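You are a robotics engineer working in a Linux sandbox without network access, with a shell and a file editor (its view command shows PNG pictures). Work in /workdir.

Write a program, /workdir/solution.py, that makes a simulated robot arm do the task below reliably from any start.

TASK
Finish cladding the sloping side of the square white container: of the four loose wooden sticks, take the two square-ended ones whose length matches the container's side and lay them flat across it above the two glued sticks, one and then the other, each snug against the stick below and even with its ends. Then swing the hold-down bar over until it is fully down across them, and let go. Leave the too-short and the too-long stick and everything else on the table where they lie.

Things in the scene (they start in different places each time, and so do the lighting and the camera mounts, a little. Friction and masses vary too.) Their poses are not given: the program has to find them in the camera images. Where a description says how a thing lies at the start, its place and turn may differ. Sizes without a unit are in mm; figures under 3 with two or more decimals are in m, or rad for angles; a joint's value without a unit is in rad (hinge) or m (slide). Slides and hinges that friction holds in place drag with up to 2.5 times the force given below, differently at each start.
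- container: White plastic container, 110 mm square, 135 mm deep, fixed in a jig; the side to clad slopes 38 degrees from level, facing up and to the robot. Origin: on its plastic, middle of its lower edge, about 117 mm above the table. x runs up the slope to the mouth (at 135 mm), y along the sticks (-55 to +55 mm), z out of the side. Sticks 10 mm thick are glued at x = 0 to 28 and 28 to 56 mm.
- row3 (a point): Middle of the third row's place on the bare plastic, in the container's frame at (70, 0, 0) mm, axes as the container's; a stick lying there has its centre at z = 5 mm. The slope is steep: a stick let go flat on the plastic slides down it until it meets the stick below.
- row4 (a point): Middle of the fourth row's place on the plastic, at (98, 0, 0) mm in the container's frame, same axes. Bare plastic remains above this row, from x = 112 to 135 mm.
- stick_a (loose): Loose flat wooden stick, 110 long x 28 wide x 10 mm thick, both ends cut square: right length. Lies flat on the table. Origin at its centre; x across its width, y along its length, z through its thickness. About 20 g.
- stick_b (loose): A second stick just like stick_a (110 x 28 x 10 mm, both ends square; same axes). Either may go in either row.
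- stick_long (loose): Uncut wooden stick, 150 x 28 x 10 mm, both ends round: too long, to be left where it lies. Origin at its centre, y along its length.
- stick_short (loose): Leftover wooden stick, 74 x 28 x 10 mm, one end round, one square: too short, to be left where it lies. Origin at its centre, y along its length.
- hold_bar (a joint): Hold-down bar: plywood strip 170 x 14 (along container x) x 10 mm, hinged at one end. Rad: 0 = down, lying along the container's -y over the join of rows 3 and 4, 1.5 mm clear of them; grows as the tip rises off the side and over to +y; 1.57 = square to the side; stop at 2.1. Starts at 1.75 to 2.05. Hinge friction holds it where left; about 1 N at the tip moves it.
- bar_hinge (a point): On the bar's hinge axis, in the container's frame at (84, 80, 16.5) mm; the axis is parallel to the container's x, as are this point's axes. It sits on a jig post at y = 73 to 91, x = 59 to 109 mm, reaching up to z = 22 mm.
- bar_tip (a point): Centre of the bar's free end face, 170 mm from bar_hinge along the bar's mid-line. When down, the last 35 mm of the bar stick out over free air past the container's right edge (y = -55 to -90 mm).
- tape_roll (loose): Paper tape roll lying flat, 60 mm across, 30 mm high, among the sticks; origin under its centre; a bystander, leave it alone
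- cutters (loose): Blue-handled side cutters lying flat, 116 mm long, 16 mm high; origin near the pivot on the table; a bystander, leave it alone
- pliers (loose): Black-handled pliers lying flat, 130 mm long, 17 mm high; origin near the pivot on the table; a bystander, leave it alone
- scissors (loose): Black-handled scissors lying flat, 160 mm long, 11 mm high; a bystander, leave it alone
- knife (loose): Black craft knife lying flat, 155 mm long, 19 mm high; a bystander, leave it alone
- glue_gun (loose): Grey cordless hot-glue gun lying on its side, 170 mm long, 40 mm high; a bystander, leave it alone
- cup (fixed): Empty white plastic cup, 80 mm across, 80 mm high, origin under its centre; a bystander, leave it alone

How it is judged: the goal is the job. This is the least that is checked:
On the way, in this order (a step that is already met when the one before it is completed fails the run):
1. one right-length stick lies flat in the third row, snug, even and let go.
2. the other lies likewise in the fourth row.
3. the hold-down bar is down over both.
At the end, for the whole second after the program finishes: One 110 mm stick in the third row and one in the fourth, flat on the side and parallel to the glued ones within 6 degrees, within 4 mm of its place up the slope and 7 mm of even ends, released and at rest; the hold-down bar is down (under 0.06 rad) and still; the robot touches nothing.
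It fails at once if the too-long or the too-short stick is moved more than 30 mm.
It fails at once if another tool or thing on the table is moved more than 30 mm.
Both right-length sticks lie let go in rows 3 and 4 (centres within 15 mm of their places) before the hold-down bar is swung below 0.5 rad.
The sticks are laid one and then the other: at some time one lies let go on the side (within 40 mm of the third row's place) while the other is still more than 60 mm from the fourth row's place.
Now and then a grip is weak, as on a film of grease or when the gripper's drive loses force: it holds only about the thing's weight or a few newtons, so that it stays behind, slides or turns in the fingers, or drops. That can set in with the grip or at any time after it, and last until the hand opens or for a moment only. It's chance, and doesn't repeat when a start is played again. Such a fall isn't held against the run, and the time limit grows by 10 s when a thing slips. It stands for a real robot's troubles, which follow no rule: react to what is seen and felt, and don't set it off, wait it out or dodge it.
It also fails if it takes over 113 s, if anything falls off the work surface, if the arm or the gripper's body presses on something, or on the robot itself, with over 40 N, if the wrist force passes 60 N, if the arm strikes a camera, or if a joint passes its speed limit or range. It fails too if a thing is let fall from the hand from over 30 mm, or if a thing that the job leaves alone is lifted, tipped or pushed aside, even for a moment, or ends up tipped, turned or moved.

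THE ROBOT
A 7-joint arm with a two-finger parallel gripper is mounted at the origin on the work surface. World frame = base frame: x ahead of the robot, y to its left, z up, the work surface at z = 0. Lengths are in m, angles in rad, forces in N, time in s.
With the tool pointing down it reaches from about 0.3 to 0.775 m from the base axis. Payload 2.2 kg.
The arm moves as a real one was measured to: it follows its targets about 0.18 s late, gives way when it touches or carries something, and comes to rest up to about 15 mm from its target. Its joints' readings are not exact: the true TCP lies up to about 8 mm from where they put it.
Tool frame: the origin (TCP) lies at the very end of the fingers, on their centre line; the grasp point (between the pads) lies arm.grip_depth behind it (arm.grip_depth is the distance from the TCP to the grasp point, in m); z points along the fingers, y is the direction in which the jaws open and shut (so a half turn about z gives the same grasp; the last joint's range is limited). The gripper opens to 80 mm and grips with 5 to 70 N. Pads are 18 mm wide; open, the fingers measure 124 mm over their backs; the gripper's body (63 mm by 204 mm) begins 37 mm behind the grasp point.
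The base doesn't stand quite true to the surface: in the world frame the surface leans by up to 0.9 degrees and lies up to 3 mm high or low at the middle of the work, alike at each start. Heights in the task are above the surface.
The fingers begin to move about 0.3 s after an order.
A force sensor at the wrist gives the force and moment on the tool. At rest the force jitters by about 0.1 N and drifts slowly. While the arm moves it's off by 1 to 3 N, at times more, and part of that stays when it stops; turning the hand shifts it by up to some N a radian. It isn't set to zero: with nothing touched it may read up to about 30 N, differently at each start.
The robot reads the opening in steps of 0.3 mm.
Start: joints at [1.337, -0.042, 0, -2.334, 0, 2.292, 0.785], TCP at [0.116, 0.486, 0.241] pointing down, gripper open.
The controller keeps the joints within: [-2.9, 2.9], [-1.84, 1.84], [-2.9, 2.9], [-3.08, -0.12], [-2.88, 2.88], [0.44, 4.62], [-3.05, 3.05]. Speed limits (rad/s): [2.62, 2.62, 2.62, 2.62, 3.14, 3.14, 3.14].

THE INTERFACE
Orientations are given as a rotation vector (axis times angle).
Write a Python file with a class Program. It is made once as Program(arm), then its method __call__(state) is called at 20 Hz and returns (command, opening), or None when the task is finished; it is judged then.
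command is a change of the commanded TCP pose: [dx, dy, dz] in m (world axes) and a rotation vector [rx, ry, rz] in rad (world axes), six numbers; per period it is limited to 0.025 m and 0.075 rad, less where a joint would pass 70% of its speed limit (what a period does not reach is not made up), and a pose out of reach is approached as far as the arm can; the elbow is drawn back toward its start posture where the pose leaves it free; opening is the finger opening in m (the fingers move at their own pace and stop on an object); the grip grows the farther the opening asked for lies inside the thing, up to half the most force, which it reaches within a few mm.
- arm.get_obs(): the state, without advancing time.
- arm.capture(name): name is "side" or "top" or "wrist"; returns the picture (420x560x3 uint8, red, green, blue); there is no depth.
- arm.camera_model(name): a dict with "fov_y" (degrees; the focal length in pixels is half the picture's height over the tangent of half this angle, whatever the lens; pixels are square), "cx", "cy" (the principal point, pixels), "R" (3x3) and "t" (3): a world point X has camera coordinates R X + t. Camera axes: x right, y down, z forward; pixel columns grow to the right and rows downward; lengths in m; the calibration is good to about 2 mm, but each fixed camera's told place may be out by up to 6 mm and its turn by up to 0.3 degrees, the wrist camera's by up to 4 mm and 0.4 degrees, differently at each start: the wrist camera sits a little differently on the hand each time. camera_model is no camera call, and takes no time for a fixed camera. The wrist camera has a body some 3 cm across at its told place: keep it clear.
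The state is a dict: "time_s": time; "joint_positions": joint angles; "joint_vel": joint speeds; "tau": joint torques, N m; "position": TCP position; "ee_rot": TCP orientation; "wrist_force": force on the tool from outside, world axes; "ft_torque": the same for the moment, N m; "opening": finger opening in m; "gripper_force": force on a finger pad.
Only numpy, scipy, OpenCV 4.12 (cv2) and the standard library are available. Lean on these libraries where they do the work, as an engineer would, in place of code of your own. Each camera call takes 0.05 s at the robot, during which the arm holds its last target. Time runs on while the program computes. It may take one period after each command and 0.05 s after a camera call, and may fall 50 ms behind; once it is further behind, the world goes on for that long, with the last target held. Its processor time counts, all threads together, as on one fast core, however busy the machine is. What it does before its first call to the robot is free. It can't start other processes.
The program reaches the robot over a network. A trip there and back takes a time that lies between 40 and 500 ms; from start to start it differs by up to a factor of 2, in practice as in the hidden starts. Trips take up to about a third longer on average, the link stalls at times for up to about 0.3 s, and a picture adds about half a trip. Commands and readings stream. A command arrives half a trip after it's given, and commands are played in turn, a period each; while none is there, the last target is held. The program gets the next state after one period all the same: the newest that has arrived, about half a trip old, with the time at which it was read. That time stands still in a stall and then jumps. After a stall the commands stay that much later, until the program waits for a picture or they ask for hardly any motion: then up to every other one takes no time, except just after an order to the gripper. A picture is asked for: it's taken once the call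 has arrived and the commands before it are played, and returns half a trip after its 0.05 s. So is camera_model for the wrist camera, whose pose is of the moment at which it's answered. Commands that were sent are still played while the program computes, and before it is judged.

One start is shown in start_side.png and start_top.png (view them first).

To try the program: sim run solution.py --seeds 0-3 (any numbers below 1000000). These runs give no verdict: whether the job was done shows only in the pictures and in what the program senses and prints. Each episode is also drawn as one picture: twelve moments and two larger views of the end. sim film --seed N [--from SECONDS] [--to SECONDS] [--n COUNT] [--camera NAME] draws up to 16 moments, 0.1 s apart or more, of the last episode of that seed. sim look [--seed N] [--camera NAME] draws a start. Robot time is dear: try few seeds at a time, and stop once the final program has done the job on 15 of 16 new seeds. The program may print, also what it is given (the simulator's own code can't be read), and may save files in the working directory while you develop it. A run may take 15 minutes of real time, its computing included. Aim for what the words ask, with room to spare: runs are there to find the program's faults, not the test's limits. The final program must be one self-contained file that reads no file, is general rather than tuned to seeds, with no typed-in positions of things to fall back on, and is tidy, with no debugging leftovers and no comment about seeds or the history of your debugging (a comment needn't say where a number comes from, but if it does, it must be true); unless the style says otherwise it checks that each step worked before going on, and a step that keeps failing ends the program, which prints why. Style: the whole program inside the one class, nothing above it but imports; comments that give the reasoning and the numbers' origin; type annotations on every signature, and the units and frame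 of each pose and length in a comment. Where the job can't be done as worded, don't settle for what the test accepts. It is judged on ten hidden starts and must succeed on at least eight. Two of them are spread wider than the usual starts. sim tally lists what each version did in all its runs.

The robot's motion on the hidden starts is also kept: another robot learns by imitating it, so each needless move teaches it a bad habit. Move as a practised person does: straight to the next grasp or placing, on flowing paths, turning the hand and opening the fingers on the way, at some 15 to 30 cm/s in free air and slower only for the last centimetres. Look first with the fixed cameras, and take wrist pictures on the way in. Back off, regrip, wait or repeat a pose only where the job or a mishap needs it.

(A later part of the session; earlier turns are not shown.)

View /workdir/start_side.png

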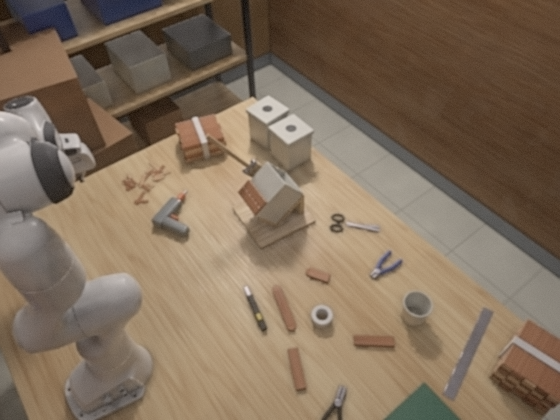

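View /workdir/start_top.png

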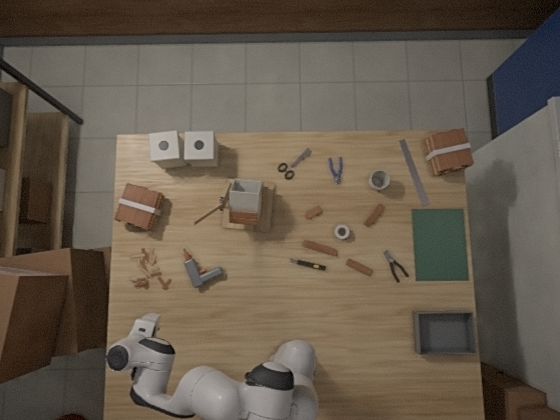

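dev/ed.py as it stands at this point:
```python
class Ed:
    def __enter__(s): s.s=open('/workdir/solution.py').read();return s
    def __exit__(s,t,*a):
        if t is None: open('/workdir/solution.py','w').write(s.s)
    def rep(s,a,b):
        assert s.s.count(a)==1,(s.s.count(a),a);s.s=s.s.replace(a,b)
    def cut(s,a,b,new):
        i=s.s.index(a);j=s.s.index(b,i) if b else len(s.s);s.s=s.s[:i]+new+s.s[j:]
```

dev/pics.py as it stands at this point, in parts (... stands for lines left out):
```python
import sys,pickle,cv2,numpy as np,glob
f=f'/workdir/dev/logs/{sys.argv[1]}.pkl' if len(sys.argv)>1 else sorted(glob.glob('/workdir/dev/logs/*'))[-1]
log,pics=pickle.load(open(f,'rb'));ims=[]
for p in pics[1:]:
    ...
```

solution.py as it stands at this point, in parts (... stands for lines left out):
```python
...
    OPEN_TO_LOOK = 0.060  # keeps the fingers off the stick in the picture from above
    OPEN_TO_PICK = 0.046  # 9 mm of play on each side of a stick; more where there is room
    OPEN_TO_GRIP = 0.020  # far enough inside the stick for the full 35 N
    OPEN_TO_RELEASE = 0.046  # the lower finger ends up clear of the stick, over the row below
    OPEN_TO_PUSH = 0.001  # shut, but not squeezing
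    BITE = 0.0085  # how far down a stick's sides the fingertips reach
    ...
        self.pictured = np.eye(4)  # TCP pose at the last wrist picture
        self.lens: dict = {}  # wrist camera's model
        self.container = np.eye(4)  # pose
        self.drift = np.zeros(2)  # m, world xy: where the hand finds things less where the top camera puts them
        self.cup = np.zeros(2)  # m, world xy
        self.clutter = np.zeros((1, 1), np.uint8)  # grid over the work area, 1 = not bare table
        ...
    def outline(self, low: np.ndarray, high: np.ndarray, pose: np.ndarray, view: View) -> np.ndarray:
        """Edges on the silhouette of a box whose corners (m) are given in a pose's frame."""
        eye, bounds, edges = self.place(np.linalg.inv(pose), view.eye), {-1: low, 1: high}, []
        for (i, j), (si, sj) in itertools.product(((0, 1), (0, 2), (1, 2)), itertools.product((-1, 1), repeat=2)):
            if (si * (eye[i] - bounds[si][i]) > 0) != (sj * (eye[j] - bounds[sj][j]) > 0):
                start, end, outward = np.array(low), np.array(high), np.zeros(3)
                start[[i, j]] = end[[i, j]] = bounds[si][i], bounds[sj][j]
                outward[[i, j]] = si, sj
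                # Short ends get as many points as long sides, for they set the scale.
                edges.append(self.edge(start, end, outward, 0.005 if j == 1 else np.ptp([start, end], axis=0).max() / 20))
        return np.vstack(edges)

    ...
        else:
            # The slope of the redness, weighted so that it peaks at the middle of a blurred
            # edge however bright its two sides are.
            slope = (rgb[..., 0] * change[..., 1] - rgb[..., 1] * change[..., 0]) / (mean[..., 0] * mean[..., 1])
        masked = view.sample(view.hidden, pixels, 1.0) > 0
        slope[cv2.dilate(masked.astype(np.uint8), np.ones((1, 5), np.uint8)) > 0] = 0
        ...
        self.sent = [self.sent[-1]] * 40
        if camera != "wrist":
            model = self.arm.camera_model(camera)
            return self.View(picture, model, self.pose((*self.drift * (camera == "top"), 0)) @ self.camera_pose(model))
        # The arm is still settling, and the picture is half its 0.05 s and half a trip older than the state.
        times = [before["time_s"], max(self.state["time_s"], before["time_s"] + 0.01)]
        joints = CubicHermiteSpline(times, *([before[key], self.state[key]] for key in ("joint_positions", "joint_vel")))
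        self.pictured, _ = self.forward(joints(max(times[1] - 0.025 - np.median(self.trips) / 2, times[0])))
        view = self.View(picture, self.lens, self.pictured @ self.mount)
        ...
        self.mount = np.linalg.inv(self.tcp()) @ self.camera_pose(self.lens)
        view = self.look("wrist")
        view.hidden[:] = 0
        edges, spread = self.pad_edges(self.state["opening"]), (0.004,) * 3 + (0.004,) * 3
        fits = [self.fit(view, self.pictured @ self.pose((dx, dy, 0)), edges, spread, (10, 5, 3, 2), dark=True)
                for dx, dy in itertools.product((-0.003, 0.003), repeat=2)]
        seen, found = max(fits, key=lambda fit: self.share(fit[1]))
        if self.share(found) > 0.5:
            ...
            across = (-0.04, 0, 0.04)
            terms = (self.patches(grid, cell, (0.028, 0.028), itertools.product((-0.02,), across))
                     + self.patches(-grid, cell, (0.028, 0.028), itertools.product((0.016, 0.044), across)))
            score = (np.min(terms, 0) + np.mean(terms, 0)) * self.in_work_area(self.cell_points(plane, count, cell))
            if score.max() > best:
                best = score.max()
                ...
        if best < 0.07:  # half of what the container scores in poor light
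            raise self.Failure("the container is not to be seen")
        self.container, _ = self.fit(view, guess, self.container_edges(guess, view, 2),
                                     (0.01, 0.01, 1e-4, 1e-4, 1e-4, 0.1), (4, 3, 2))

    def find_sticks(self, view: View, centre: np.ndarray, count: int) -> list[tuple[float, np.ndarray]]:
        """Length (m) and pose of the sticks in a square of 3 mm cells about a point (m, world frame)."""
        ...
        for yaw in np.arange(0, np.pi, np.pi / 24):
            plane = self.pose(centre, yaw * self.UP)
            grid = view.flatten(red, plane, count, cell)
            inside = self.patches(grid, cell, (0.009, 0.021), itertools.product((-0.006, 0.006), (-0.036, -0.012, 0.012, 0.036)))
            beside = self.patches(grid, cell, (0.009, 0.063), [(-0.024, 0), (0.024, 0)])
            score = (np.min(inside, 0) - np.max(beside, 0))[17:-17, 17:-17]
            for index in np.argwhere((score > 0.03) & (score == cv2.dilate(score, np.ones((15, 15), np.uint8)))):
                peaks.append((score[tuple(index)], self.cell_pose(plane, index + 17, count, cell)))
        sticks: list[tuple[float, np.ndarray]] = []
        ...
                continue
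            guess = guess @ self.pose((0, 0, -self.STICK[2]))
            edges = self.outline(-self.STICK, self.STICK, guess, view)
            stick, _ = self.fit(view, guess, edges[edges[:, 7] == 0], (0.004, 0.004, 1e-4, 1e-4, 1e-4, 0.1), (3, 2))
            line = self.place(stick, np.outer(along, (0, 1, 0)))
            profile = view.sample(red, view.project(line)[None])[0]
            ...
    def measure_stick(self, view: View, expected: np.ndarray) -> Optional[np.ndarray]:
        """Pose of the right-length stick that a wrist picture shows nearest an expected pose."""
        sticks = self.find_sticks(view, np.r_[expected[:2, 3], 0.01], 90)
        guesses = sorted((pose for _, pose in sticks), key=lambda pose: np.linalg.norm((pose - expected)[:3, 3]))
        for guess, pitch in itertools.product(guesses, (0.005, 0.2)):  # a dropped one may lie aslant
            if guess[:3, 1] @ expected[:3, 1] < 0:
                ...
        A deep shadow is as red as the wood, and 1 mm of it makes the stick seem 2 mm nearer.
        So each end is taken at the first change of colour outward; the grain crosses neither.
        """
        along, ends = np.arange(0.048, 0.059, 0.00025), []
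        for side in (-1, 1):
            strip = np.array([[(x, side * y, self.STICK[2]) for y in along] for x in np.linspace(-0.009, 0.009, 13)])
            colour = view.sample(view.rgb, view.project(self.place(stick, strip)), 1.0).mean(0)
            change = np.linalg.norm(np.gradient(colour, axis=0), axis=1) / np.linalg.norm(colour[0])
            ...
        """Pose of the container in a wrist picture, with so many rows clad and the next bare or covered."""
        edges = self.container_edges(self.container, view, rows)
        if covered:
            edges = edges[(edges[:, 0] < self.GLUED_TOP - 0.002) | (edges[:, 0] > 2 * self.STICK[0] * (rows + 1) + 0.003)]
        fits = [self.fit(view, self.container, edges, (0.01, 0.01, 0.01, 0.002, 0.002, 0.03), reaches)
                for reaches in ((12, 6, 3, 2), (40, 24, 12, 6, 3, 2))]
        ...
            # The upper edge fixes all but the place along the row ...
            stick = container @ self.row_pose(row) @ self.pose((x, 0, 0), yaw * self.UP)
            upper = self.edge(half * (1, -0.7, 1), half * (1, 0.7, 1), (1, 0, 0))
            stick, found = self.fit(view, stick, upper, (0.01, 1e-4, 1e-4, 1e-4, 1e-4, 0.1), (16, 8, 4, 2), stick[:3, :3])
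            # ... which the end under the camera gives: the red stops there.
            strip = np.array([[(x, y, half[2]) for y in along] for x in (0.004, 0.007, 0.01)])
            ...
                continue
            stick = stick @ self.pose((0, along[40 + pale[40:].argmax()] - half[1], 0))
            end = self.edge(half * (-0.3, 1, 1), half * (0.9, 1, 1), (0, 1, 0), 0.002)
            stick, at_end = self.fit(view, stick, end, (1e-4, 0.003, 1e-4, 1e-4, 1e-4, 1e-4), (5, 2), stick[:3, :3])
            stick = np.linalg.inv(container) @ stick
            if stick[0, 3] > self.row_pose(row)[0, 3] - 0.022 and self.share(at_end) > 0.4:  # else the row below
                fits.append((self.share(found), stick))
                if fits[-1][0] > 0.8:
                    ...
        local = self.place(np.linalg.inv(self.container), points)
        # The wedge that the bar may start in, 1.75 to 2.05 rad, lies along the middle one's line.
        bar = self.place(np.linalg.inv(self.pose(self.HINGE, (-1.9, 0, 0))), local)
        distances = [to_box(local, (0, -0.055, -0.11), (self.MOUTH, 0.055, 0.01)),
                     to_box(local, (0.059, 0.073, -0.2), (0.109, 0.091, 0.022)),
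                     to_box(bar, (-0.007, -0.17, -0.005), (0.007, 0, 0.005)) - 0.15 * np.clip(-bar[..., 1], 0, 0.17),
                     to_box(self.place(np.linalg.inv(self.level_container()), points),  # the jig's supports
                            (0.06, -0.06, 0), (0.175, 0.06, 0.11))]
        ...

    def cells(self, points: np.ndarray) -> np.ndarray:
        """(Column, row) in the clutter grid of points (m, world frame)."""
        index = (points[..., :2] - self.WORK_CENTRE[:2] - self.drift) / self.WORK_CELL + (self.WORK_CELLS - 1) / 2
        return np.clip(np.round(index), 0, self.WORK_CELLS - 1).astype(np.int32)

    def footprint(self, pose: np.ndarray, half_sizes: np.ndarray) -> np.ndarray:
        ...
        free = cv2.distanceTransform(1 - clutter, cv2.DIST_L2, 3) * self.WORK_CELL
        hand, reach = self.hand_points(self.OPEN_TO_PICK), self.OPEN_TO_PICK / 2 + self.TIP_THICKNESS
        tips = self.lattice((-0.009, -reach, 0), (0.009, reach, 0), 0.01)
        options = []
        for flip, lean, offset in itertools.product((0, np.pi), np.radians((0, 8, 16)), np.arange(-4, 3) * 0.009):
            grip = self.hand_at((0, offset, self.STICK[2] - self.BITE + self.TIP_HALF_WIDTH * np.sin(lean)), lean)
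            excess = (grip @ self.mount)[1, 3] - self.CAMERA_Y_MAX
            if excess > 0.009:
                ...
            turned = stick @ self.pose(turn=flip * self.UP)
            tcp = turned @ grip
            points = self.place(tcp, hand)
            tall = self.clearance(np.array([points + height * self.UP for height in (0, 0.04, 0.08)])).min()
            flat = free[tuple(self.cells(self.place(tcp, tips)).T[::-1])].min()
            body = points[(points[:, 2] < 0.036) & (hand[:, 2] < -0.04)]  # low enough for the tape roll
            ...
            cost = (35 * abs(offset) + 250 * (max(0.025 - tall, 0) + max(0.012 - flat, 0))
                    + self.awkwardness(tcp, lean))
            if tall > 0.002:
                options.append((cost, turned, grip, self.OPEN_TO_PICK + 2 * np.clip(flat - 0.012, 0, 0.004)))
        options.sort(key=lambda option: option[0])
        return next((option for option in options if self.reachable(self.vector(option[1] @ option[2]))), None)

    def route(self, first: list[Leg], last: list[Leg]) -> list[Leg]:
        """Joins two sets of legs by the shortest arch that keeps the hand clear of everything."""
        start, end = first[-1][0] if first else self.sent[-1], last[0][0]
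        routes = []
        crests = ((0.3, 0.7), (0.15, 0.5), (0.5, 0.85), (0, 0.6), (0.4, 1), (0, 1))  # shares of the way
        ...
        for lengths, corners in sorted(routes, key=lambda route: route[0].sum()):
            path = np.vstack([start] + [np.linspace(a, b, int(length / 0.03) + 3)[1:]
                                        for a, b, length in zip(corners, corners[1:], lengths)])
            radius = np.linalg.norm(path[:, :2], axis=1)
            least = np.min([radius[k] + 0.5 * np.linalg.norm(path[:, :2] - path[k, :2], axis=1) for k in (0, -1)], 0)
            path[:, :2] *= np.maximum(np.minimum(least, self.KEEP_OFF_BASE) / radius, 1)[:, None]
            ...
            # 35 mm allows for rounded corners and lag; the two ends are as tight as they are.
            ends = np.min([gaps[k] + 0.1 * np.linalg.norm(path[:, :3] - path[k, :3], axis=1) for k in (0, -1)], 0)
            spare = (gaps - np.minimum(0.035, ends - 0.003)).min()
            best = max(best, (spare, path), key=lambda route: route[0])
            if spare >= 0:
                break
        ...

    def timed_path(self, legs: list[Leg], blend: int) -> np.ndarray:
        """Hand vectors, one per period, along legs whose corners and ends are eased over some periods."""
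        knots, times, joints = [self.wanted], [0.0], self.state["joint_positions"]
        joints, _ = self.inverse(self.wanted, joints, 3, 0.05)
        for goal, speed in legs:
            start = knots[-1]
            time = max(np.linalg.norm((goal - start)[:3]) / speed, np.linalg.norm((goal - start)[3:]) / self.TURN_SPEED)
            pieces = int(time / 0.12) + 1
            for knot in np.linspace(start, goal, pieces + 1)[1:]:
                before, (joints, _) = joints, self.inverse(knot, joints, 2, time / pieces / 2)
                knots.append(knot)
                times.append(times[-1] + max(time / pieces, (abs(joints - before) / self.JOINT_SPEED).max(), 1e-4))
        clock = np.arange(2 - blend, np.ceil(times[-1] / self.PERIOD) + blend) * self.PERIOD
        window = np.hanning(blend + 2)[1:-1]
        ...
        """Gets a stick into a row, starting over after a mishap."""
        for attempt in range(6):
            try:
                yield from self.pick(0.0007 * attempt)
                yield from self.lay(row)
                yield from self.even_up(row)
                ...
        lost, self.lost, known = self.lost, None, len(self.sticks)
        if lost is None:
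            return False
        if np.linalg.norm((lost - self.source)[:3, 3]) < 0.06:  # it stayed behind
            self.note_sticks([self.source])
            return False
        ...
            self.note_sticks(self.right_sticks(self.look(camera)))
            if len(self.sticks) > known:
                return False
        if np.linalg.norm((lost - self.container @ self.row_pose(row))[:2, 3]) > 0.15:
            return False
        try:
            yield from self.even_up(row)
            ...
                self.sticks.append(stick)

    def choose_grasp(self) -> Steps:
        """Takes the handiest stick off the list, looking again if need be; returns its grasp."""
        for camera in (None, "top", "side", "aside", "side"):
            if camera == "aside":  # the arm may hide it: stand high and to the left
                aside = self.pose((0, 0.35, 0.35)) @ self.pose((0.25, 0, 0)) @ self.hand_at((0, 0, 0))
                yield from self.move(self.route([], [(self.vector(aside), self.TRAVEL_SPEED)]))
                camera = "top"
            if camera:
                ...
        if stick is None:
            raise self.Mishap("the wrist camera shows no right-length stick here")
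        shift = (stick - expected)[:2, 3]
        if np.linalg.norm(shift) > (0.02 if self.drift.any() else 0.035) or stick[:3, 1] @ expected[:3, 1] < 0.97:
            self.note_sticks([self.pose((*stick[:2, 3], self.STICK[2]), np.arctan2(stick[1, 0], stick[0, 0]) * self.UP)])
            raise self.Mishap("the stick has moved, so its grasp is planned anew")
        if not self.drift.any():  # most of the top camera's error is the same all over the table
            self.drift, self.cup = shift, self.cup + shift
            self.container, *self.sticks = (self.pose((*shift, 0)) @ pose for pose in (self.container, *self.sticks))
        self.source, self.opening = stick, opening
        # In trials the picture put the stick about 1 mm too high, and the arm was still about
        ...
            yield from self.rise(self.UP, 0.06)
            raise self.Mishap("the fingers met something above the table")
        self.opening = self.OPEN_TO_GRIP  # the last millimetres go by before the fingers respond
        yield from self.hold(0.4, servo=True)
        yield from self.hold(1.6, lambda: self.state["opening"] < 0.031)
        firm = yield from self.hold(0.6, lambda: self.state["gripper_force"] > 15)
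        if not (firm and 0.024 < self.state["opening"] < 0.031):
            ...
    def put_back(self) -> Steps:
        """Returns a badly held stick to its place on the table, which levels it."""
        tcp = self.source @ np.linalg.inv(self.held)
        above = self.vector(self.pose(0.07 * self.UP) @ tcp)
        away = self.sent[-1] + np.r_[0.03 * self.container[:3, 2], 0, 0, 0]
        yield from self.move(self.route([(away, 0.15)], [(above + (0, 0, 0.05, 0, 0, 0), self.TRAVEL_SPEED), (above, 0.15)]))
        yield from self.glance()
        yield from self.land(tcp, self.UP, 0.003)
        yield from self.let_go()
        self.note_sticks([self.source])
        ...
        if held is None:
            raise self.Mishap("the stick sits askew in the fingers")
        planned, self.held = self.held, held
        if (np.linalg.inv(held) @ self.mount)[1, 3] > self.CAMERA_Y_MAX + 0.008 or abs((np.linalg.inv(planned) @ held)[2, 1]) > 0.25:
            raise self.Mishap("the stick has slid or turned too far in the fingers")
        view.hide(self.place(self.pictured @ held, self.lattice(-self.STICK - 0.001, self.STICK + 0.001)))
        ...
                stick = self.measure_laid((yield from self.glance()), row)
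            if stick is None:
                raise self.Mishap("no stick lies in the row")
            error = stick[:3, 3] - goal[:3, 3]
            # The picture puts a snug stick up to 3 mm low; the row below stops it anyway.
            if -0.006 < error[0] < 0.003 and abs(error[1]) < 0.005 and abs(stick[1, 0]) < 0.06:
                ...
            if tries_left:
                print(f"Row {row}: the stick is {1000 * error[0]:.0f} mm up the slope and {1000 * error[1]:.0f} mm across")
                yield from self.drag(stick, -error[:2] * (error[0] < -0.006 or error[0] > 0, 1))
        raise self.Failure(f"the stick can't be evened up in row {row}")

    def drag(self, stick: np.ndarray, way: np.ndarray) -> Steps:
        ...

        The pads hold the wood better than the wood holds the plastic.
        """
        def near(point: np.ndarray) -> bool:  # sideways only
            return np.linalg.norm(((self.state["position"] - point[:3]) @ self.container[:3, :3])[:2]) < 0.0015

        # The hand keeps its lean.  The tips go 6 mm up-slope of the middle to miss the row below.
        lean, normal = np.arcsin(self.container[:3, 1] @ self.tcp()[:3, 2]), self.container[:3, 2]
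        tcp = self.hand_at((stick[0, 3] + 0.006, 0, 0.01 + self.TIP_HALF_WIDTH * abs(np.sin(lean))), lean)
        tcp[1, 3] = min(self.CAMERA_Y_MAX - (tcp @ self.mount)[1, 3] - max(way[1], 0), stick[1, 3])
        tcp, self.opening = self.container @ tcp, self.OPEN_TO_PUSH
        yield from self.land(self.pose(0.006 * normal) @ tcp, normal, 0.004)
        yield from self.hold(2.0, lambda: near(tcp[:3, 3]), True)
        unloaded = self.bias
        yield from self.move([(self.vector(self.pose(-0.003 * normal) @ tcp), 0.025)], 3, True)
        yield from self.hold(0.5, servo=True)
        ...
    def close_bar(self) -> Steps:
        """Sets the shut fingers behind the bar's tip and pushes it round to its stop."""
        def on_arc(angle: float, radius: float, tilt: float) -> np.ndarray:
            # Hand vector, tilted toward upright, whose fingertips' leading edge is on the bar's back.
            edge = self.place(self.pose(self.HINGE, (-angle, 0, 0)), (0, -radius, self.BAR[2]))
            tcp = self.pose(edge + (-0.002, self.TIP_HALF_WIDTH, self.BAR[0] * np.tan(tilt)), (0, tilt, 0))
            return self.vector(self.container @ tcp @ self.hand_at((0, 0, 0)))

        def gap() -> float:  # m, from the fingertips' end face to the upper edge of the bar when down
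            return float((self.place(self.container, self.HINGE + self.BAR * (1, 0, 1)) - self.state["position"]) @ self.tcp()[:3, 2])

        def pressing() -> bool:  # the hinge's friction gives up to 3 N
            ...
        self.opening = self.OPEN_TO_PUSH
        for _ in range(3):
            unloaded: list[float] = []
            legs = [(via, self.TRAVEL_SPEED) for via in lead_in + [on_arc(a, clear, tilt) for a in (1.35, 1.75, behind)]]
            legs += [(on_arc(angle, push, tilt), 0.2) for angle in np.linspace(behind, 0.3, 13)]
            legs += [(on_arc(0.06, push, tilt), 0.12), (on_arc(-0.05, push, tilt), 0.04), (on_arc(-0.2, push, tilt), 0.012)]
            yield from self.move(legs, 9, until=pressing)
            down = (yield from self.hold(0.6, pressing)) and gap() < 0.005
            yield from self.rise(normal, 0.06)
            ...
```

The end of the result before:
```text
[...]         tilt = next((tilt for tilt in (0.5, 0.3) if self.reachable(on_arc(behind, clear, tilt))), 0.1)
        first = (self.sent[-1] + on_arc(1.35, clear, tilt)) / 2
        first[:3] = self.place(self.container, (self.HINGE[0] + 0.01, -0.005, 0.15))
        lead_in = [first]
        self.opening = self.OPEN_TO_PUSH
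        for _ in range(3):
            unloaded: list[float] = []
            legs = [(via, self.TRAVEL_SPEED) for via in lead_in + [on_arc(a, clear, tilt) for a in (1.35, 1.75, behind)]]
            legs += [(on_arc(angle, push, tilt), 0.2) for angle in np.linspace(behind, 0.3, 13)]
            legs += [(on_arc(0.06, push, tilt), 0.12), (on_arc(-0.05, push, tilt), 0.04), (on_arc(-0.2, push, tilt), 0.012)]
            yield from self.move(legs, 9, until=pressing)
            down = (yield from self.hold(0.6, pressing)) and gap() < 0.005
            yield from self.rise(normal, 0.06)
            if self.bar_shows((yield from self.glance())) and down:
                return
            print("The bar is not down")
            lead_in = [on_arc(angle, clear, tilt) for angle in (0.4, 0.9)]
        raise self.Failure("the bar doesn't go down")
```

```bash
cd /workdir && cat > dev/e10.py <<'E'
import sys; sys.path.insert(0,'dev')
from ed import Ed
with Ed() as e:
    R=e.rep
    R("# m, world xy: where the hand finds things less where the top camera puts them","# m, world xy: from the top camera's places to the wrist camera's")
    R('''        for (i, j), (si, sj) in itertools.product(((0, 1), (0, 2), (1, 2)), itertools.product((-1, 1), repeat=2)):''','''        for (i, j), si, sj in itertools.product(((0, 1), (0, 2), (1, 2)), (-1, 1), (-1, 1)):''')
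    R('''                edges.append(self.edge(start, end, outward, 0.005 if j == 1 else np.ptp([start, end], axis=0).max() / 20))''','''                spacing = 0.005 if j == 1 else np.linalg.norm(end - start) / 20
                edges.append(self.edge(start, end, outward, spacing))''')
    R('''            slope = (rgb[..., 0] * change[..., 1] - rgb[..., 1] * change[..., 0]) / (mean[..., 0] * mean[..., 1])''','''            slope = rgb[..., 0] * change[..., 1] - rgb[..., 1] * change[..., 0]
            slope /= mean[..., 0] * mean[..., 1]''')
    R('''            return self.View(picture, model, self.pose((*self.drift * (camera == "top"), 0)) @ self.camera_pose(model))''','''            correction = self.pose((*self.drift, 0)) if camera == "top" else np.eye(4)
            return self.View(picture, model, correction @ self.camera_pose(model))''')
    R('''        joints = CubicHermiteSpline(times, *([before[key], self.state[key]] for key in ("joint_positions", "joint_vel")))''','''        joints = CubicHermiteSpline(times, [before["joint_positions"], self.state["joint_positions"]],
                                    [before["joint_vel"], self.state["joint_vel"]])''')
    R('''        edges, spread = self.pad_edges(self.state["opening"]), (0.004,) * 3 + (0.004,) * 3
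        fits = [self.fit(view, self.pictured @ self.pose((dx, dy, 0)), edges, spread, (10, 5, 3, 2), dark=True)
                for dx, dy in itertools.product((-0.003, 0.003), repeat=2)]''','''        edges, spread = self.pad_edges(self.state["opening"]), (0.004,) * 6
        guesses = [self.pictured @ self.pose((x, y, 0)) for x in (-0.003, 0.003) for y in (-0.003, 0.003)]
        fits = [self.fit(view, guess, edges, spread, (10, 5, 3, 2), dark=True) for guess in guesses]''')
    R('''            score = (np.min(terms, 0) + np.mean(terms, 0)) * self.in_work_area(self.cell_points(plane, count, cell))''','''            score = np.min(terms, 0) + np.mean(terms, 0)
            score *= self.in_work_area(self.cell_points(plane, count, cell))''')
    R('''            inside = self.patches(grid, cell, (0.009, 0.021), itertools.product((-0.006, 0.006), (-0.036, -0.012, 0.012, 0.036)))''','''            # A stick is red all over, and the table on both sides of it is not.
            inside = self.patches(grid, cell, (0.009, 0.021),
                                  itertools.product((-0.006, 0.006), (-0.036, -0.012, 0.012, 0.036)))''')
    R('''[17:-17, 17:-17]
            for index in np.argwhere((score > 0.03) & (score == cv2.dilate(score, np.ones((15, 15), np.uint8)))):''','''[17:-17, 17:-17]  # the patches wrap at the rim
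            highest = score == cv2.dilate(score, np.ones((15, 15), np.uint8))
            for index in np.argwhere(highest & (score > 0.03)):''')
    R('''            stick, _ = self.fit(view, guess, edges[edges[:, 7] == 0], (0.004, 0.004, 1e-4, 1e-4, 1e-4, 0.1), (3, 2))''','''            sides = edges[edges[:, 7] == 0]
            stick, _ = self.fit(view, guess, sides, (0.004, 0.004, 1e-4, 1e-4, 1e-4, 0.1), (3, 2))''')
    R('''        guesses = sorted((pose for _, pose in sticks), key=lambda pose: np.linalg.norm((pose - expected)[:3, 3]))''','''        guesses = [pose for _, pose in sticks]
        guesses.sort(key=lambda pose: np.linalg.norm((pose - expected)[:3, 3]))''')
    R('''        along, ends = np.arange(0.048, 0.059, 0.00025), []''','''        along, across, ends = np.arange(0.048, 0.059, 0.00025), np.linspace(-0.009, 0.009, 13), []''')
    R("for y in along] for x in np.linspace(-0.009, 0.009, 13)])","for y in along] for x in across])")
    R('''            edges = edges[(edges[:, 0] < self.GLUED_TOP - 0.002) | (edges[:, 0] > 2 * self.STICK[0] * (rows + 1) + 0.003)]''','''            bare = 2 * self.STICK[0] * (rows + 1)  # m, container x
            edges = edges[(edges[:, 0] < self.GLUED_TOP - 0.002) | (edges[:, 0] > bare + 0.003)]''')
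    R('''1e-4, 0.1), (16, 8, 4, 2), stick[:3, :3])''','''1e-4, 0.1),
                                    (16, 8, 4, 2), stick[:3, :3])''')
    R('''1e-4, 1e-4), (5, 2), stick[:3, :3])''','''1e-4, 1e-4),
                                     (5, 2), stick[:3, :3])''')
    R('''            if stick[0, 3] > self.row_pose(row)[0, 3] - 0.022 and self.share(at_end) > 0.4:  # else the row below''','''            is_row_below = stick[0, 3] < self.row_pose(row)[0, 3] - 0.022
            if not is_row_below and self.share(at_end) > 0.4:''')
    R('''                     to_box(bar, (-0.007, -0.17, -0.005), (0.007, 0, 0.005)) - 0.15 * np.clip(-bar[..., 1], 0, 0.17),''','''                     to_box(bar, (-0.007, -0.17, -0.005), (0.007, 0, 0.005)) - wedge,''')
    R('''        distances = [to_box(local''','''        wedge = 0.15 * np.clip(-bar[..., 1], 0, 0.17)
        distances = [to_box(local''')
    R('''        index = (points[..., :2] - self.WORK_CENTRE[:2] - self.drift) / self.WORK_CELL + (self.WORK_CELLS - 1) / 2
        return np.clip(np.round(index), 0, self.WORK_CELLS - 1).astype(np.int32)''','''        last = self.WORK_CELLS - 1
        index = (points[..., :2] - self.WORK_CENTRE[:2] - self.drift) / self.WORK_CELL + last / 2
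        return np.clip(np.round(index), 0, last).astype(np.int32)''')
    R('''        options = []
        for flip, lean, offset in itertools.product((0, np.pi), np.radians((0, 8, 16)), np.arange(-4, 3) * 0.009):
            grip = self.hand_at((0, offset, self.STICK[2] - self.BITE + self.TIP_HALF_WIDTH * np.sin(lean)), lean)''','''        options, leans, offsets = [], np.radians((0, 8, 16)), np.arange(-4, 3) * 0.009
        for flip, lean, offset in itertools.product((0, np.pi), leans, offsets):
            height = self.STICK[2] - self.BITE + self.TIP_HALF_WIDTH * np.sin(lean)
            grip = self.hand_at((0, offset, height), lean)''')
    R('''            tall = self.clearance(np.array([points + height * self.UP for height in (0, 0.04, 0.08)])).min()''','''            # Room (m) from the whole hand to tall things on its way down, and from its low parts to flat ones.
            tall = self.clearance(np.array([points + up * self.UP for up in (0, 0.04, 0.08)])).min()''')
    R('''                options.append((cost, turned, grip, self.OPEN_TO_PICK + 2 * np.clip(flat - 0.012, 0, 0.004)))
        options.sort(key=lambda option: option[0])
        return next((option for option in options if self.reachable(self.vector(option[1] @ option[2]))), None)''','''                opening = self.OPEN_TO_PICK + 2 * np.clip(flat - 0.012, 0, 0.004)
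                options.append((cost, turned, grip, opening))
        for option in sorted(options, key=lambda option: option[0]):
            if self.reachable(self.vector(option[1] @ option[2])):
                return option
        return None''')
    e.cut('''            radius = np.linalg.norm(path[:, :2], axis=1)''','''            best = max(best, (spare''','''            # Bow it away from the base, less so toward an end that lies close in.
            radius = np.linalg.norm(path[:, :2], axis=1)
            least = np.minimum(self.KEEP_OFF_BASE, from_ends(radius, path[:, :2], 0.5))
            path[:, :2] *= np.maximum(least / radius, 1)[:, None]
            points = path[:, None, :3] + hand @ self.turns(path).as_matrix().transpose(0, 2, 1)
            gaps = self.clearance(points).min(1)
            # 35 mm allows for rounded corners and lag; the two ends are as tight as they are.
            spare = (gaps - np.minimum(0.035, from_ends(gaps, path[:, :3], 0.1) - 0.003)).min()
''')
    R('''        start, end = first[-1][0] if first''','''        def from_ends(values: np.ndarray, places: np.ndarray, slope: float) -> np.ndarray:
            # A floor (m) that rises from the value at either end with the distance from that end.
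            return np.min([values[k] + slope * np.linalg.norm(places - places[k], axis=1) for k in (0, -1)], 0)

        start, end = first[-1][0] if first''')
    R('''            time = max(np.linalg.norm((goal - start)[:3]) / speed, np.linalg.norm((goal - start)[3:]) / self.TURN_SPEED)''','''            distance, angle = np.linalg.norm((goal - start).reshape(2, 3), axis=1)
            time = max(distance / speed, angle / self.TURN_SPEED)''')
    R('''                times.append(times[-1] + max(time / pieces, (abs(joints - before) / self.JOINT_SPEED).max(), 1e-4))''','''                slowest_joint = (abs(joints - before) / self.JOINT_SPEED).max()
                times.append(times[-1] + max(time / pieces, slowest_joint, 1e-4))''')
    R('''        if np.linalg.norm(shift) > (0.02 if self.drift.any() else 0.035) or stick[:3, 1] @ expected[:3, 1] < 0.97:
            self.note_sticks([self.pose((*stick[:2, 3], self.STICK[2]), np.arctan2(stick[1, 0], stick[0, 0]) * self.UP)])''','''        allowed = 0.02 if self.drift.any() else 0.035  # m, the errors of the fixed cameras and the arm
        if np.linalg.norm(shift) > allowed or stick[:3, 1] @ expected[:3, 1] < np.cos(0.25):
            yaw = np.arctan2(stick[1, 0], stick[0, 0])
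            self.note_sticks([self.pose((*stick[:2, 3], self.STICK[2]), yaw * self.UP)])''')
    R('''            self.drift, self.cup = shift, self.cup + shift
            self.container, *self.sticks = (self.pose((*shift, 0)) @ pose for pose in (self.container, *self.sticks))''','''            self.drift, self.cup, correction = shift, self.cup + shift, self.pose((*shift, 0))
            self.container = correction @ self.container
            self.sticks = [correction @ other for other in self.sticks]''')
    e.cut('''        above = self.vector(self.pose(0.07 * self.UP) @ tcp)''','''        yield from self.land(tcp, self.UP, 0.003)''','''        # High enough for a stick that hangs down, which a light grip lets turn on the table.
        higher, above = (self.vector(self.pose(height * self.UP) @ tcp) for height in (0.14, 0.1))
        away = self.sent[-1] + np.r_[0.03 * self.container[:3, 2], 0, 0, 0]
        yield from self.move(self.route([(away, 0.15)], [(higher, self.TRAVEL_SPEED), (above, 0.15)]))
        self.opening = self.OPEN_TO_YIELD
        yield from self.hold(self.delay() * self.PERIOD)
''')
    R('''    OPEN_TO_RELEASE =''','''    OPEN_TO_YIELD = 0.027  # 1 mm inside it: a light grip
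    OPEN_TO_RELEASE =''')
    R('''        if (np.linalg.inv(held) @ self.mount)[1, 3] > self.CAMERA_Y_MAX + 0.008 or abs((np.linalg.inv(planned) @ held)[2, 1]) > 0.25:''','''        camera_y, pitch = (np.linalg.inv(held) @ self.mount)[1, 3], (np.linalg.inv(planned) @ held)[2, 1]
        if camera_y > self.CAMERA_Y_MAX + 0.008 or abs(pitch) > 0.25:''')
    e.cut('''            error = stick[:3, 3] - goal[:3, 3]''','''        raise self.Failure(f"the stick can't''','''            up, across = (stick - goal)[:2, 3]  # m, container frame
            # The job allows 4 mm, 7 mm and 6 degrees.  The picture puts a snug stick up to 3 mm
            # low, and the row below stops one that lies flat.
            snug = -0.006 < up < 0.003
            if snug and abs(across) < 0.005 and abs(stick[1, 0]) < 0.06:
                return
            if tries_left:
                print(f"Row {row}: the stick is {1000 * up:.0f} mm up the slope, {1000 * across:.0f} mm across")
                yield from self.drag(stick, -np.array([0 if snug and up < 0 else up, across]))
''')
    R('''        def near(point: np.ndarray) -> bool:  # sideways only
            return np.linalg.norm(((self.state["position"] - point[:3]) @ self.container[:3, :3])[:2]) < 0.0015

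''','')
    R('''        yield from self.hold(2.0, lambda: near(tcp[:3, 3]), True)
''','''        yield from self.hold(0.4, servo=True)
''')
    R('''            return float((self.place(self.container, self.HINGE + self.BAR * (1, 0, 1)) - self.state["position"]) @ self.tcp()[:3, 2])''','''            edge = self.place(self.container, self.HINGE + self.BAR * (1, 0, 1))
            return float((edge - self.state["position"]) @ self.tcp()[:3, 2])''')
    e.cut('''            legs = [(via, self.TRAVEL_SPEED) for via in lead_in''','''            yield from self.move(legs, 9, until''','''            over_tip = lead_in + [on_arc(angle, clear, tilt) for angle in (1.35, 1.75, behind)]
            # It slows for the stop, and aims past it since the arm may be several mm off.
            sweep = [(angle, 0.2) for angle in np.linspace(behind, 0.3, 13)]
            sweep += [(0.06, 0.12), (-0.05, 0.04), (-0.2, 0.012)]
            legs = [(via, self.TRAVEL_SPEED) for via in over_tip]
            legs += [(on_arc(angle, push, tilt), speed) for angle, speed in sweep]
''')
    R('''            # Hand vector, tilted toward upright, whose fingertips' leading edge is on the bar's back.''','''            # Hand vector, tilted (rad) toward upright, whose fingertips' leading edge is on the back
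            # of the bar at a hinge angle (rad) and a distance (m) from the hinge.''')
    R('''np.linalg.norm((lost - self.source)[:3, 3]) < 0.06''','''np.linalg.norm((lost - self.source)[:2, 3]) < 0.05''')
    R('''        if np.linalg.norm((lost - self.container @ self.row_pose(row))[:2, 3]) > 0.15:
''','''        if np.linalg.norm((lost - self.container @ self.row_pose(row))[:2, 3]) > 0.15:  # m, too far away
''')
    R('''                aside = self.pose((0, 0.35, 0.35)) @ self.pose((0.25, 0, 0)) @ self.hand_at((0, 0, 0))
''','''                aside = self.hand_at((0.2, 0.42, 0.35))  # m, world frame: near where the hand starts
''')
    R('''"""Takes the handiest stick off the list, looking again if need be; returns its grasp."""''','''"""Takes the handiest stick off the list, looking again if need be; returns plan_grasp's grasp."""''')
    R('''                yield from self.pick(0.0007 * attempt)''','''                yield from self.pick(0.0007 * attempt)  # in case the fingers shut too high''')
    R('''        away = self.sent[-1] + np.r_[0.03''','''        away = self.sent[-1] + np.r_[0.03''')
    R("        knots, times, joints = [self.wanted], [0.0], self.state[\"joint_positions\"]\n        joints, _ = self.inverse(self.wanted, joints, 3, 0.05)","        knots, times = [self.wanted], [0.0]\n        joints, _ = self.inverse(self.wanted, self.state[\"joint_positions\"], 3, 0.05)")
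E
python dev/e10.py; awk 'length>112{print NR": "length": "$0}' solution.py; python -m pyflakes solution.py 2>&1 | head; sed -n 1,160p solution.py; cat solution.py dev/wrap.py dev/faults.py > dev/runfault.py; sim run dev/runfault.py --seeds 27 | grep -v " cont "; python - <<'E'
import pickle,glob
log,_=pickle.load(open(sorted(glob.glob('dev/logs/*'))[-1],'rb'));print([round(l['gripper_force']) for l in log if 'put_back' in l['tag']][40:])
E
```

```text
import itertools
from typing import Any, Callable, Generator, Iterable, Optional

import cv2
import numpy as np
from scipy.interpolate import CubicHermiteSpline
from scipy.signal import find_peaks
from scipy.spatial.transform import Rotation


class Program:
    """Lays the two 110 mm sticks on the container's side and swings the bar down.

    The top camera finds everything to about a centimetre.  One wrist picture on the way in
    to each grasp and placing then gives the target relative to the fingers, which cancels
    the errors of the joint readings.  A stick is gripped across its width and brought down
    tilted, so that the lower finger is over the row below and not between the two.  Let go,
    it settles flat and slides the last few millimetres home, clear of the fingers.

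    Lengths are in m, angles in rad, forces in N.  A "pose" is a 4x4 matrix in the world
    frame unless another frame is named.  A "hand vector" is a TCP pose in the world frame
    as [x, y, z, yaw, tilt about x, tilt about y]; its yaw is not wrapped, so paths between
    hand vectors turn the way that the last joint's range allows.
    """

    Steps = Generator[tuple[np.ndarray, float], None, Any]  # yields (command, opening)
    Leg = tuple[np.ndarray, float]  # hand vector to go to, speed in m/s

    PERIOD = 0.05  # s
    UP = np.array([0.0, 0.0, 1.0])  # world frame

    # The things, from the task's description.
    STICK = np.array([0.014, 0.055, 0.005])  # m, half sizes, stick frame
    SLOPE = np.radians(38.0)
    ORIGIN_HEIGHT = 0.117  # m, container's origin above the table
    GLUED_TOP = 0.056  # m, container x of the glued sticks' upper edge
    MOUTH = 0.135  # m, container x
    HINGE = np.array([0.084, 0.080, 0.0165])  # m, container frame
    BAR = np.array([0.007, 0.085, 0.005])  # m, half sizes; container axes when it is down
    CUP_RADIUS, CUP_HEIGHT = 0.040, 0.080  # m

    # The hand.  Fingertip sizes are measured in wrist pictures; m, tool frame.
    TIP_THICKNESS = 0.0155  # along y, pad and metal together
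    TIP_HALF_WIDTH = 0.009  # along x
    OPEN_TO_LOOK = 0.060  # keeps the fingers off the stick in the picture from above
    OPEN_TO_PICK = 0.046  # 9 mm of play on each side of a stick; more where there is room
    OPEN_TO_GRIP = 0.020  # far enough inside the stick for the full 35 N
    OPEN_TO_YIELD = 0.027  # 1 mm inside it: a light grip
    OPEN_TO_RELEASE = 0.046  # the lower finger ends up clear of the stick, over the row below
    OPEN_TO_PUSH = 0.001  # shut, but not squeezing
    BITE = 0.0085  # how far down a stick's sides the fingertips reach
    # A stick is set down upper edge first, at this angle to the side.  The lower finger is
    # then above the row below, and the opened upper one just off the plastic.
    LAY_TILT = np.radians(11.0)
    # Tool axes in the stick's or container's frame: fingers along -z, jaws along x, camera
    # toward +y.  The half turn would put the last joint at its limit over the container.
    HAND_AXES = np.array([[0.0, 1.0, 0.0], [1.0, 0.0, 0.0], [0.0, 0.0, -1.0]])
    # m, container y: keeps the 15 mm radius camera about 15 mm from the raised bar.
    CAMERA_Y_MAX = 0.060

    # The arm: modified Denavit-Hartenberg rows (a in m, d in m, alpha in rad) of a Franka arm.
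    LINKS = ((0, 0.333, 0), (0, 0, -np.pi / 2), (0, 0.316, np.pi / 2), (0.0825, 0, np.pi / 2),
             (-0.0825, 0.384, -np.pi / 2), (0, 0, np.pi / 2), (0.088, 0, np.pi / 2))
    JOINT_LOW = np.array([-2.9, -1.84, -2.9, -3.08, -2.88, 0.44, -3.05])
    JOINT_HIGH = np.array([2.9, 1.84, 2.9, -0.12, 2.88, 4.62, 3.05])
    # rad/s: 55% of the limits, since the controller drops whatever passes 70%.
    JOINT_SPEED = 0.55 * np.array([2.62, 2.62, 2.62, 2.62, 3.14, 3.14, 3.14])
    # m: in logged runs, friction left a descending hand this much nearer the base axis than its
    # target, and a rising one as much farther out.
    STICTION = 0.0065
    KEEP_OFF_BASE = 0.45  # m from the base axis; a swing closer in folds the arm and throws the elbow out
    TRAVEL_SPEED = 0.28  # m/s in free air
    TURN_SPEED = 1.3  # rad/s; the interface allows 1.5

    # The search grid, 1.12 m square: centred in the arm's reach at a stick's height; m, world frame.
    WORK_CENTRE = np.array([0.5, 0.0, 0.01])
    WORK_CELLS, WORK_CELL = 280, 0.004

    class Mishap(Exception):
        """A step did not work and may be tried again."""

    class Failure(Exception):
        """The job cannot go on."""

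    class View:
        """One picture, with the pinhole model and the pose of the camera that took it."""

        def __init__(self, picture: np.ndarray, model: dict, pose: np.ndarray) -> None:
            self.rgb = cv2.GaussianBlur(picture.astype(np.float32), (0, 0), 0.8) + 4.0
            # log(red / green) hardly changes in shadow: sticks lie above the table's
            # value, white and grey things below it.
            self.redness = np.log(self.rgb[..., 0] / self.rgb[..., 1])
            focal = picture.shape[0] / 2 / np.tan(np.radians(model["fov_y"]) / 2)
            lens = np.array([[focal, 0, model["cx"]], [0, focal, model["cy"]], [0, 0, 1]])
            self.matrix = lens @ np.linalg.inv(pose)[:3]
            self.eye = pose[:3, 3]  # m, world frame
            self.hidden = np.zeros(picture.shape[:2], np.uint8)

        def project(self, points: np.ndarray) -> np.ndarray:
            """Pixels of points (m, world frame)."""
            rays = points @ self.matrix[:, :3].T + self.matrix[:, 3]
            return rays[..., :2] / np.maximum(rays[..., 2:], 1e-3)

        def hide(self, points: np.ndarray) -> None:
            """Masks what lies behind the convex hull of points (m, world frame)."""
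            hull = cv2.convexHull(np.round(self.project(points)).astype(np.int32))
            cv2.fillConvexPoly(self.hidden, hull, 1)

        def sample(self, field: np.ndarray, pixels: np.ndarray, outside: float = 0.0) -> np.ndarray:
            """Values of a picture-sized field at a two-dimensional array of pixels."""
            return cv2.remap(field, pixels.astype(np.float32), None, cv2.INTER_LINEAR,
                             borderValue=(outside,) * 3)

        def flatten(self, field: np.ndarray, plane: np.ndarray, count: int, cell: float) -> np.ndarray:
            """The field on a square grid (cell in m) centred in the xy plane of a pose.

            Columns run along the pose's x, rows along its y.
            """
            half = cell * (count - 1) / 2
            grid = np.array([[cell, 0, -half], [0, cell, -half], [0, 0, 0], [0, 0, 1]])
            return cv2.warpPerspective(field, self.matrix @ plane @ grid, (count, count),
                                       flags=cv2.INTER_LINEAR | cv2.WARP_INVERSE_MAP,
                                       borderMode=cv2.BORDER_REPLICATE)

    def __init__(self, arm: Any) -> None:
        self.arm = arm
        self.state: dict = {}
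        self.opening = 0.08  # m, as ordered
        self.wanted = np.zeros(6)  # hand vector the hand should be at
        self.bias = np.zeros(6)  # added to it to overcome the joints' friction
        self.sent: list[np.ndarray] = []  # commanded hand vectors, one per period
        self.trips: list[float] = []  # s, network round trips
        self.stalled = 0  # periods without a new state since the last picture
        self.home = np.zeros(7)  # start posture, joint angles
        self.flange = np.eye(4)  # TCP pose in the last link's frame
        self.mount = np.eye(4)  # wrist camera's pose in the tool frame
        self.pictured = np.eye(4)  # TCP pose at the last wrist picture
        self.lens: dict = {}  # wrist camera's model
        self.container = np.eye(4)  # pose
        self.drift = np.zeros(2)  # m, world xy: from the top camera's places to the wrist camera's
        self.cup = np.zeros(2)  # m, world xy
        self.clutter = np.zeros((1, 1), np.uint8)  # grid over the work area, 1 = not bare table
        self.sticks: list[np.ndarray] = []  # poses of the right-length sticks on the table
        self.held: Optional[np.ndarray] = None  # pose of the gripped stick in the tool frame
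        self.source = np.eye(4)  # pose in which that stick lay on the table
        self.lost: Optional[np.ndarray] = None  # pose of a stick when its slip was noticed
        self.fresh = False  # whether the state is newer than the one before
        self.steps = self.job()

    def __call__(self, state: dict) -> Optional[tuple[np.ndarray, float]]:
        self.fresh = state["time_s"] != self.state.get("time_s")
        self.stalled += not self.fresh
        self.state = state
        try:
            return next(self.steps, None)
        except self.Failure as reason:
            print(f"Stopped: {reason}")
            return None

    # ------------------------------------------------------------------ geometry
seed 27: ran (64.5 s, 0.19 s of it while the program computed)
  peaks (forces smoothed over 0.04 s; joint_speed as a share of its limit): {'wrist_N': 9.07, 'joint_speed': 0.58}
  printed:
    0.6 GRASP at [640.6, -215.4, 5.0, -0.0, 0.0, 36.6] off -20 lean 0 yaw 127 C [495.9, 269.2, 0.0, 0.0, 0.0, -3.2]
    5.4 stick [641.8, -213.1, 9.4, 0.0, 0.0, 36.2] d [2.4, 1.2, 4.4, 0.0, 0.0, -0.4]
    7.1 land 1.7s err(tool) [-0.7, 0.4, -3.8, -0.0, 0.0, -0.3] h 3.8 F 0.5
    11.4 held [0.0, -20.8, -2.9] change [0.1, 2.5, 0.8, -2.3, 0.0, 0.7]
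    Row 3: the stick sits askew in the fingers
    16.4 land 1.7s err(tool) [-1.3, 1.1, -2.7, 0.1, 0.0, -0.0] h 2.7 F -0.2
    17.6 GRASP at [641.8, -213.1, 9.4, 0.0, 0.0, 36.2] off -20 lean 0 yaw 126 C [497.1, 271.6, 0.0, 0.0, 0.0, -3.2]
    18.8 stick [643.1, -213.4, 9.2, 0.0, 0.0, 37.8] d [0.8, -1.1, -0.2, -0.0, 0.0, 1.6]
    20.5 land 1.8s err(tool) [0.6, 0.1, -4.3, 0.2, 0.1, 0.6] h 4.3 F -0.0
    24.7 held [0.0, -20.6, -2.6] change [0.3, 3.2, -2.8, -6.9, 0.0, 0.4]
    25.8 land 1.1s err(tool) [-1.4, 1.9, -1.2, 0.4, -0.7, -0.3] h 1.8 F -0.5
    27.4 LAID 3 [69.0, 8.1, 5.0, 0.0, -0.0, -0.4]
    Row 3: the stick is -1 mm up the slope, 8 mm across
    29.1 land 1.7s err(tool) [-0.1, 0.1, -3.9, 0.3, -0.3, 0.1] h 3.8 F -0.5
    34.4 LAID 3 [68.9, 3.5, 5.0, 0.0, -0.0, -0.4]
    34.4 GRASP at [471.5, -229.4, 5.0, 0.0, -0.0, 162.5] off -20 lean 0 yaw -107 C [495.4, 280.1, 0.0, 0.0, 0.0, -5.0]
    38.5 stick [472.1, -225.1, 6.0, -0.0, 0.1, 161.3] d [0.7, -4.2, 1.0, 0.1, 0.0, -1.2]
    40.1 land 1.6s err(tool) [0.0, -1.8, -4.5, -0.0, -0.2, 0.2] h 4.5 F -0.5
    45.0 held [0.0, -20.8, -3.2] change [0.6, 0.0, 0.8, 0.8, -0.0, -0.6]
    46.3 land 1.2s err(tool) [2.1, 3.6, -2.0, 0.2, -0.3, -0.4] h 3.4 F 0.2
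    47.9 LAID 4 [96.8, -20.7, 5.0, -0.0, 0.0, -0.5]
    Row 4: the stick is -1 mm up the slope, -21 mm across
    49.4 land 1.5s err(tool) [0.8, -0.2, -3.6, 0.4, -0.3, -0.1] h 3.6 F -0.4
    53.2 LAID 4 [97.0, 1.5, 5.0, -0.0, -0.0, -0.6]
    57.5 bar True
    The bar is not down
    63.1 bar True
    log 1799224191198 trip 0.19
seed 27 drawn, picture: /workdir/pics/film_41_27.png
1 run
[35, 35, 35, 35, 35, 35, 35, 35, 35, 35, 35, 35, 35, 35, 35, 35, 35, 35, 35, 35, 35, 35, 35, 35, 35, 35, 35, 35, 35, 35, 35, 31, 31, 31, 31, 31, 31, 31, 31, 31, 31, 31, 31, 31, 31, 31, 31, 31, 31, 31, 31, 31, 31, 31, 31, 31, 31, 31, 31, 31, 31, 31, 31, 31, 31, 31, 31, 31, 31, 31, 31, 3, 0, 0, 0, 0, 0, 0, 0, 0, 0, 0, 0, 0, 0]
```

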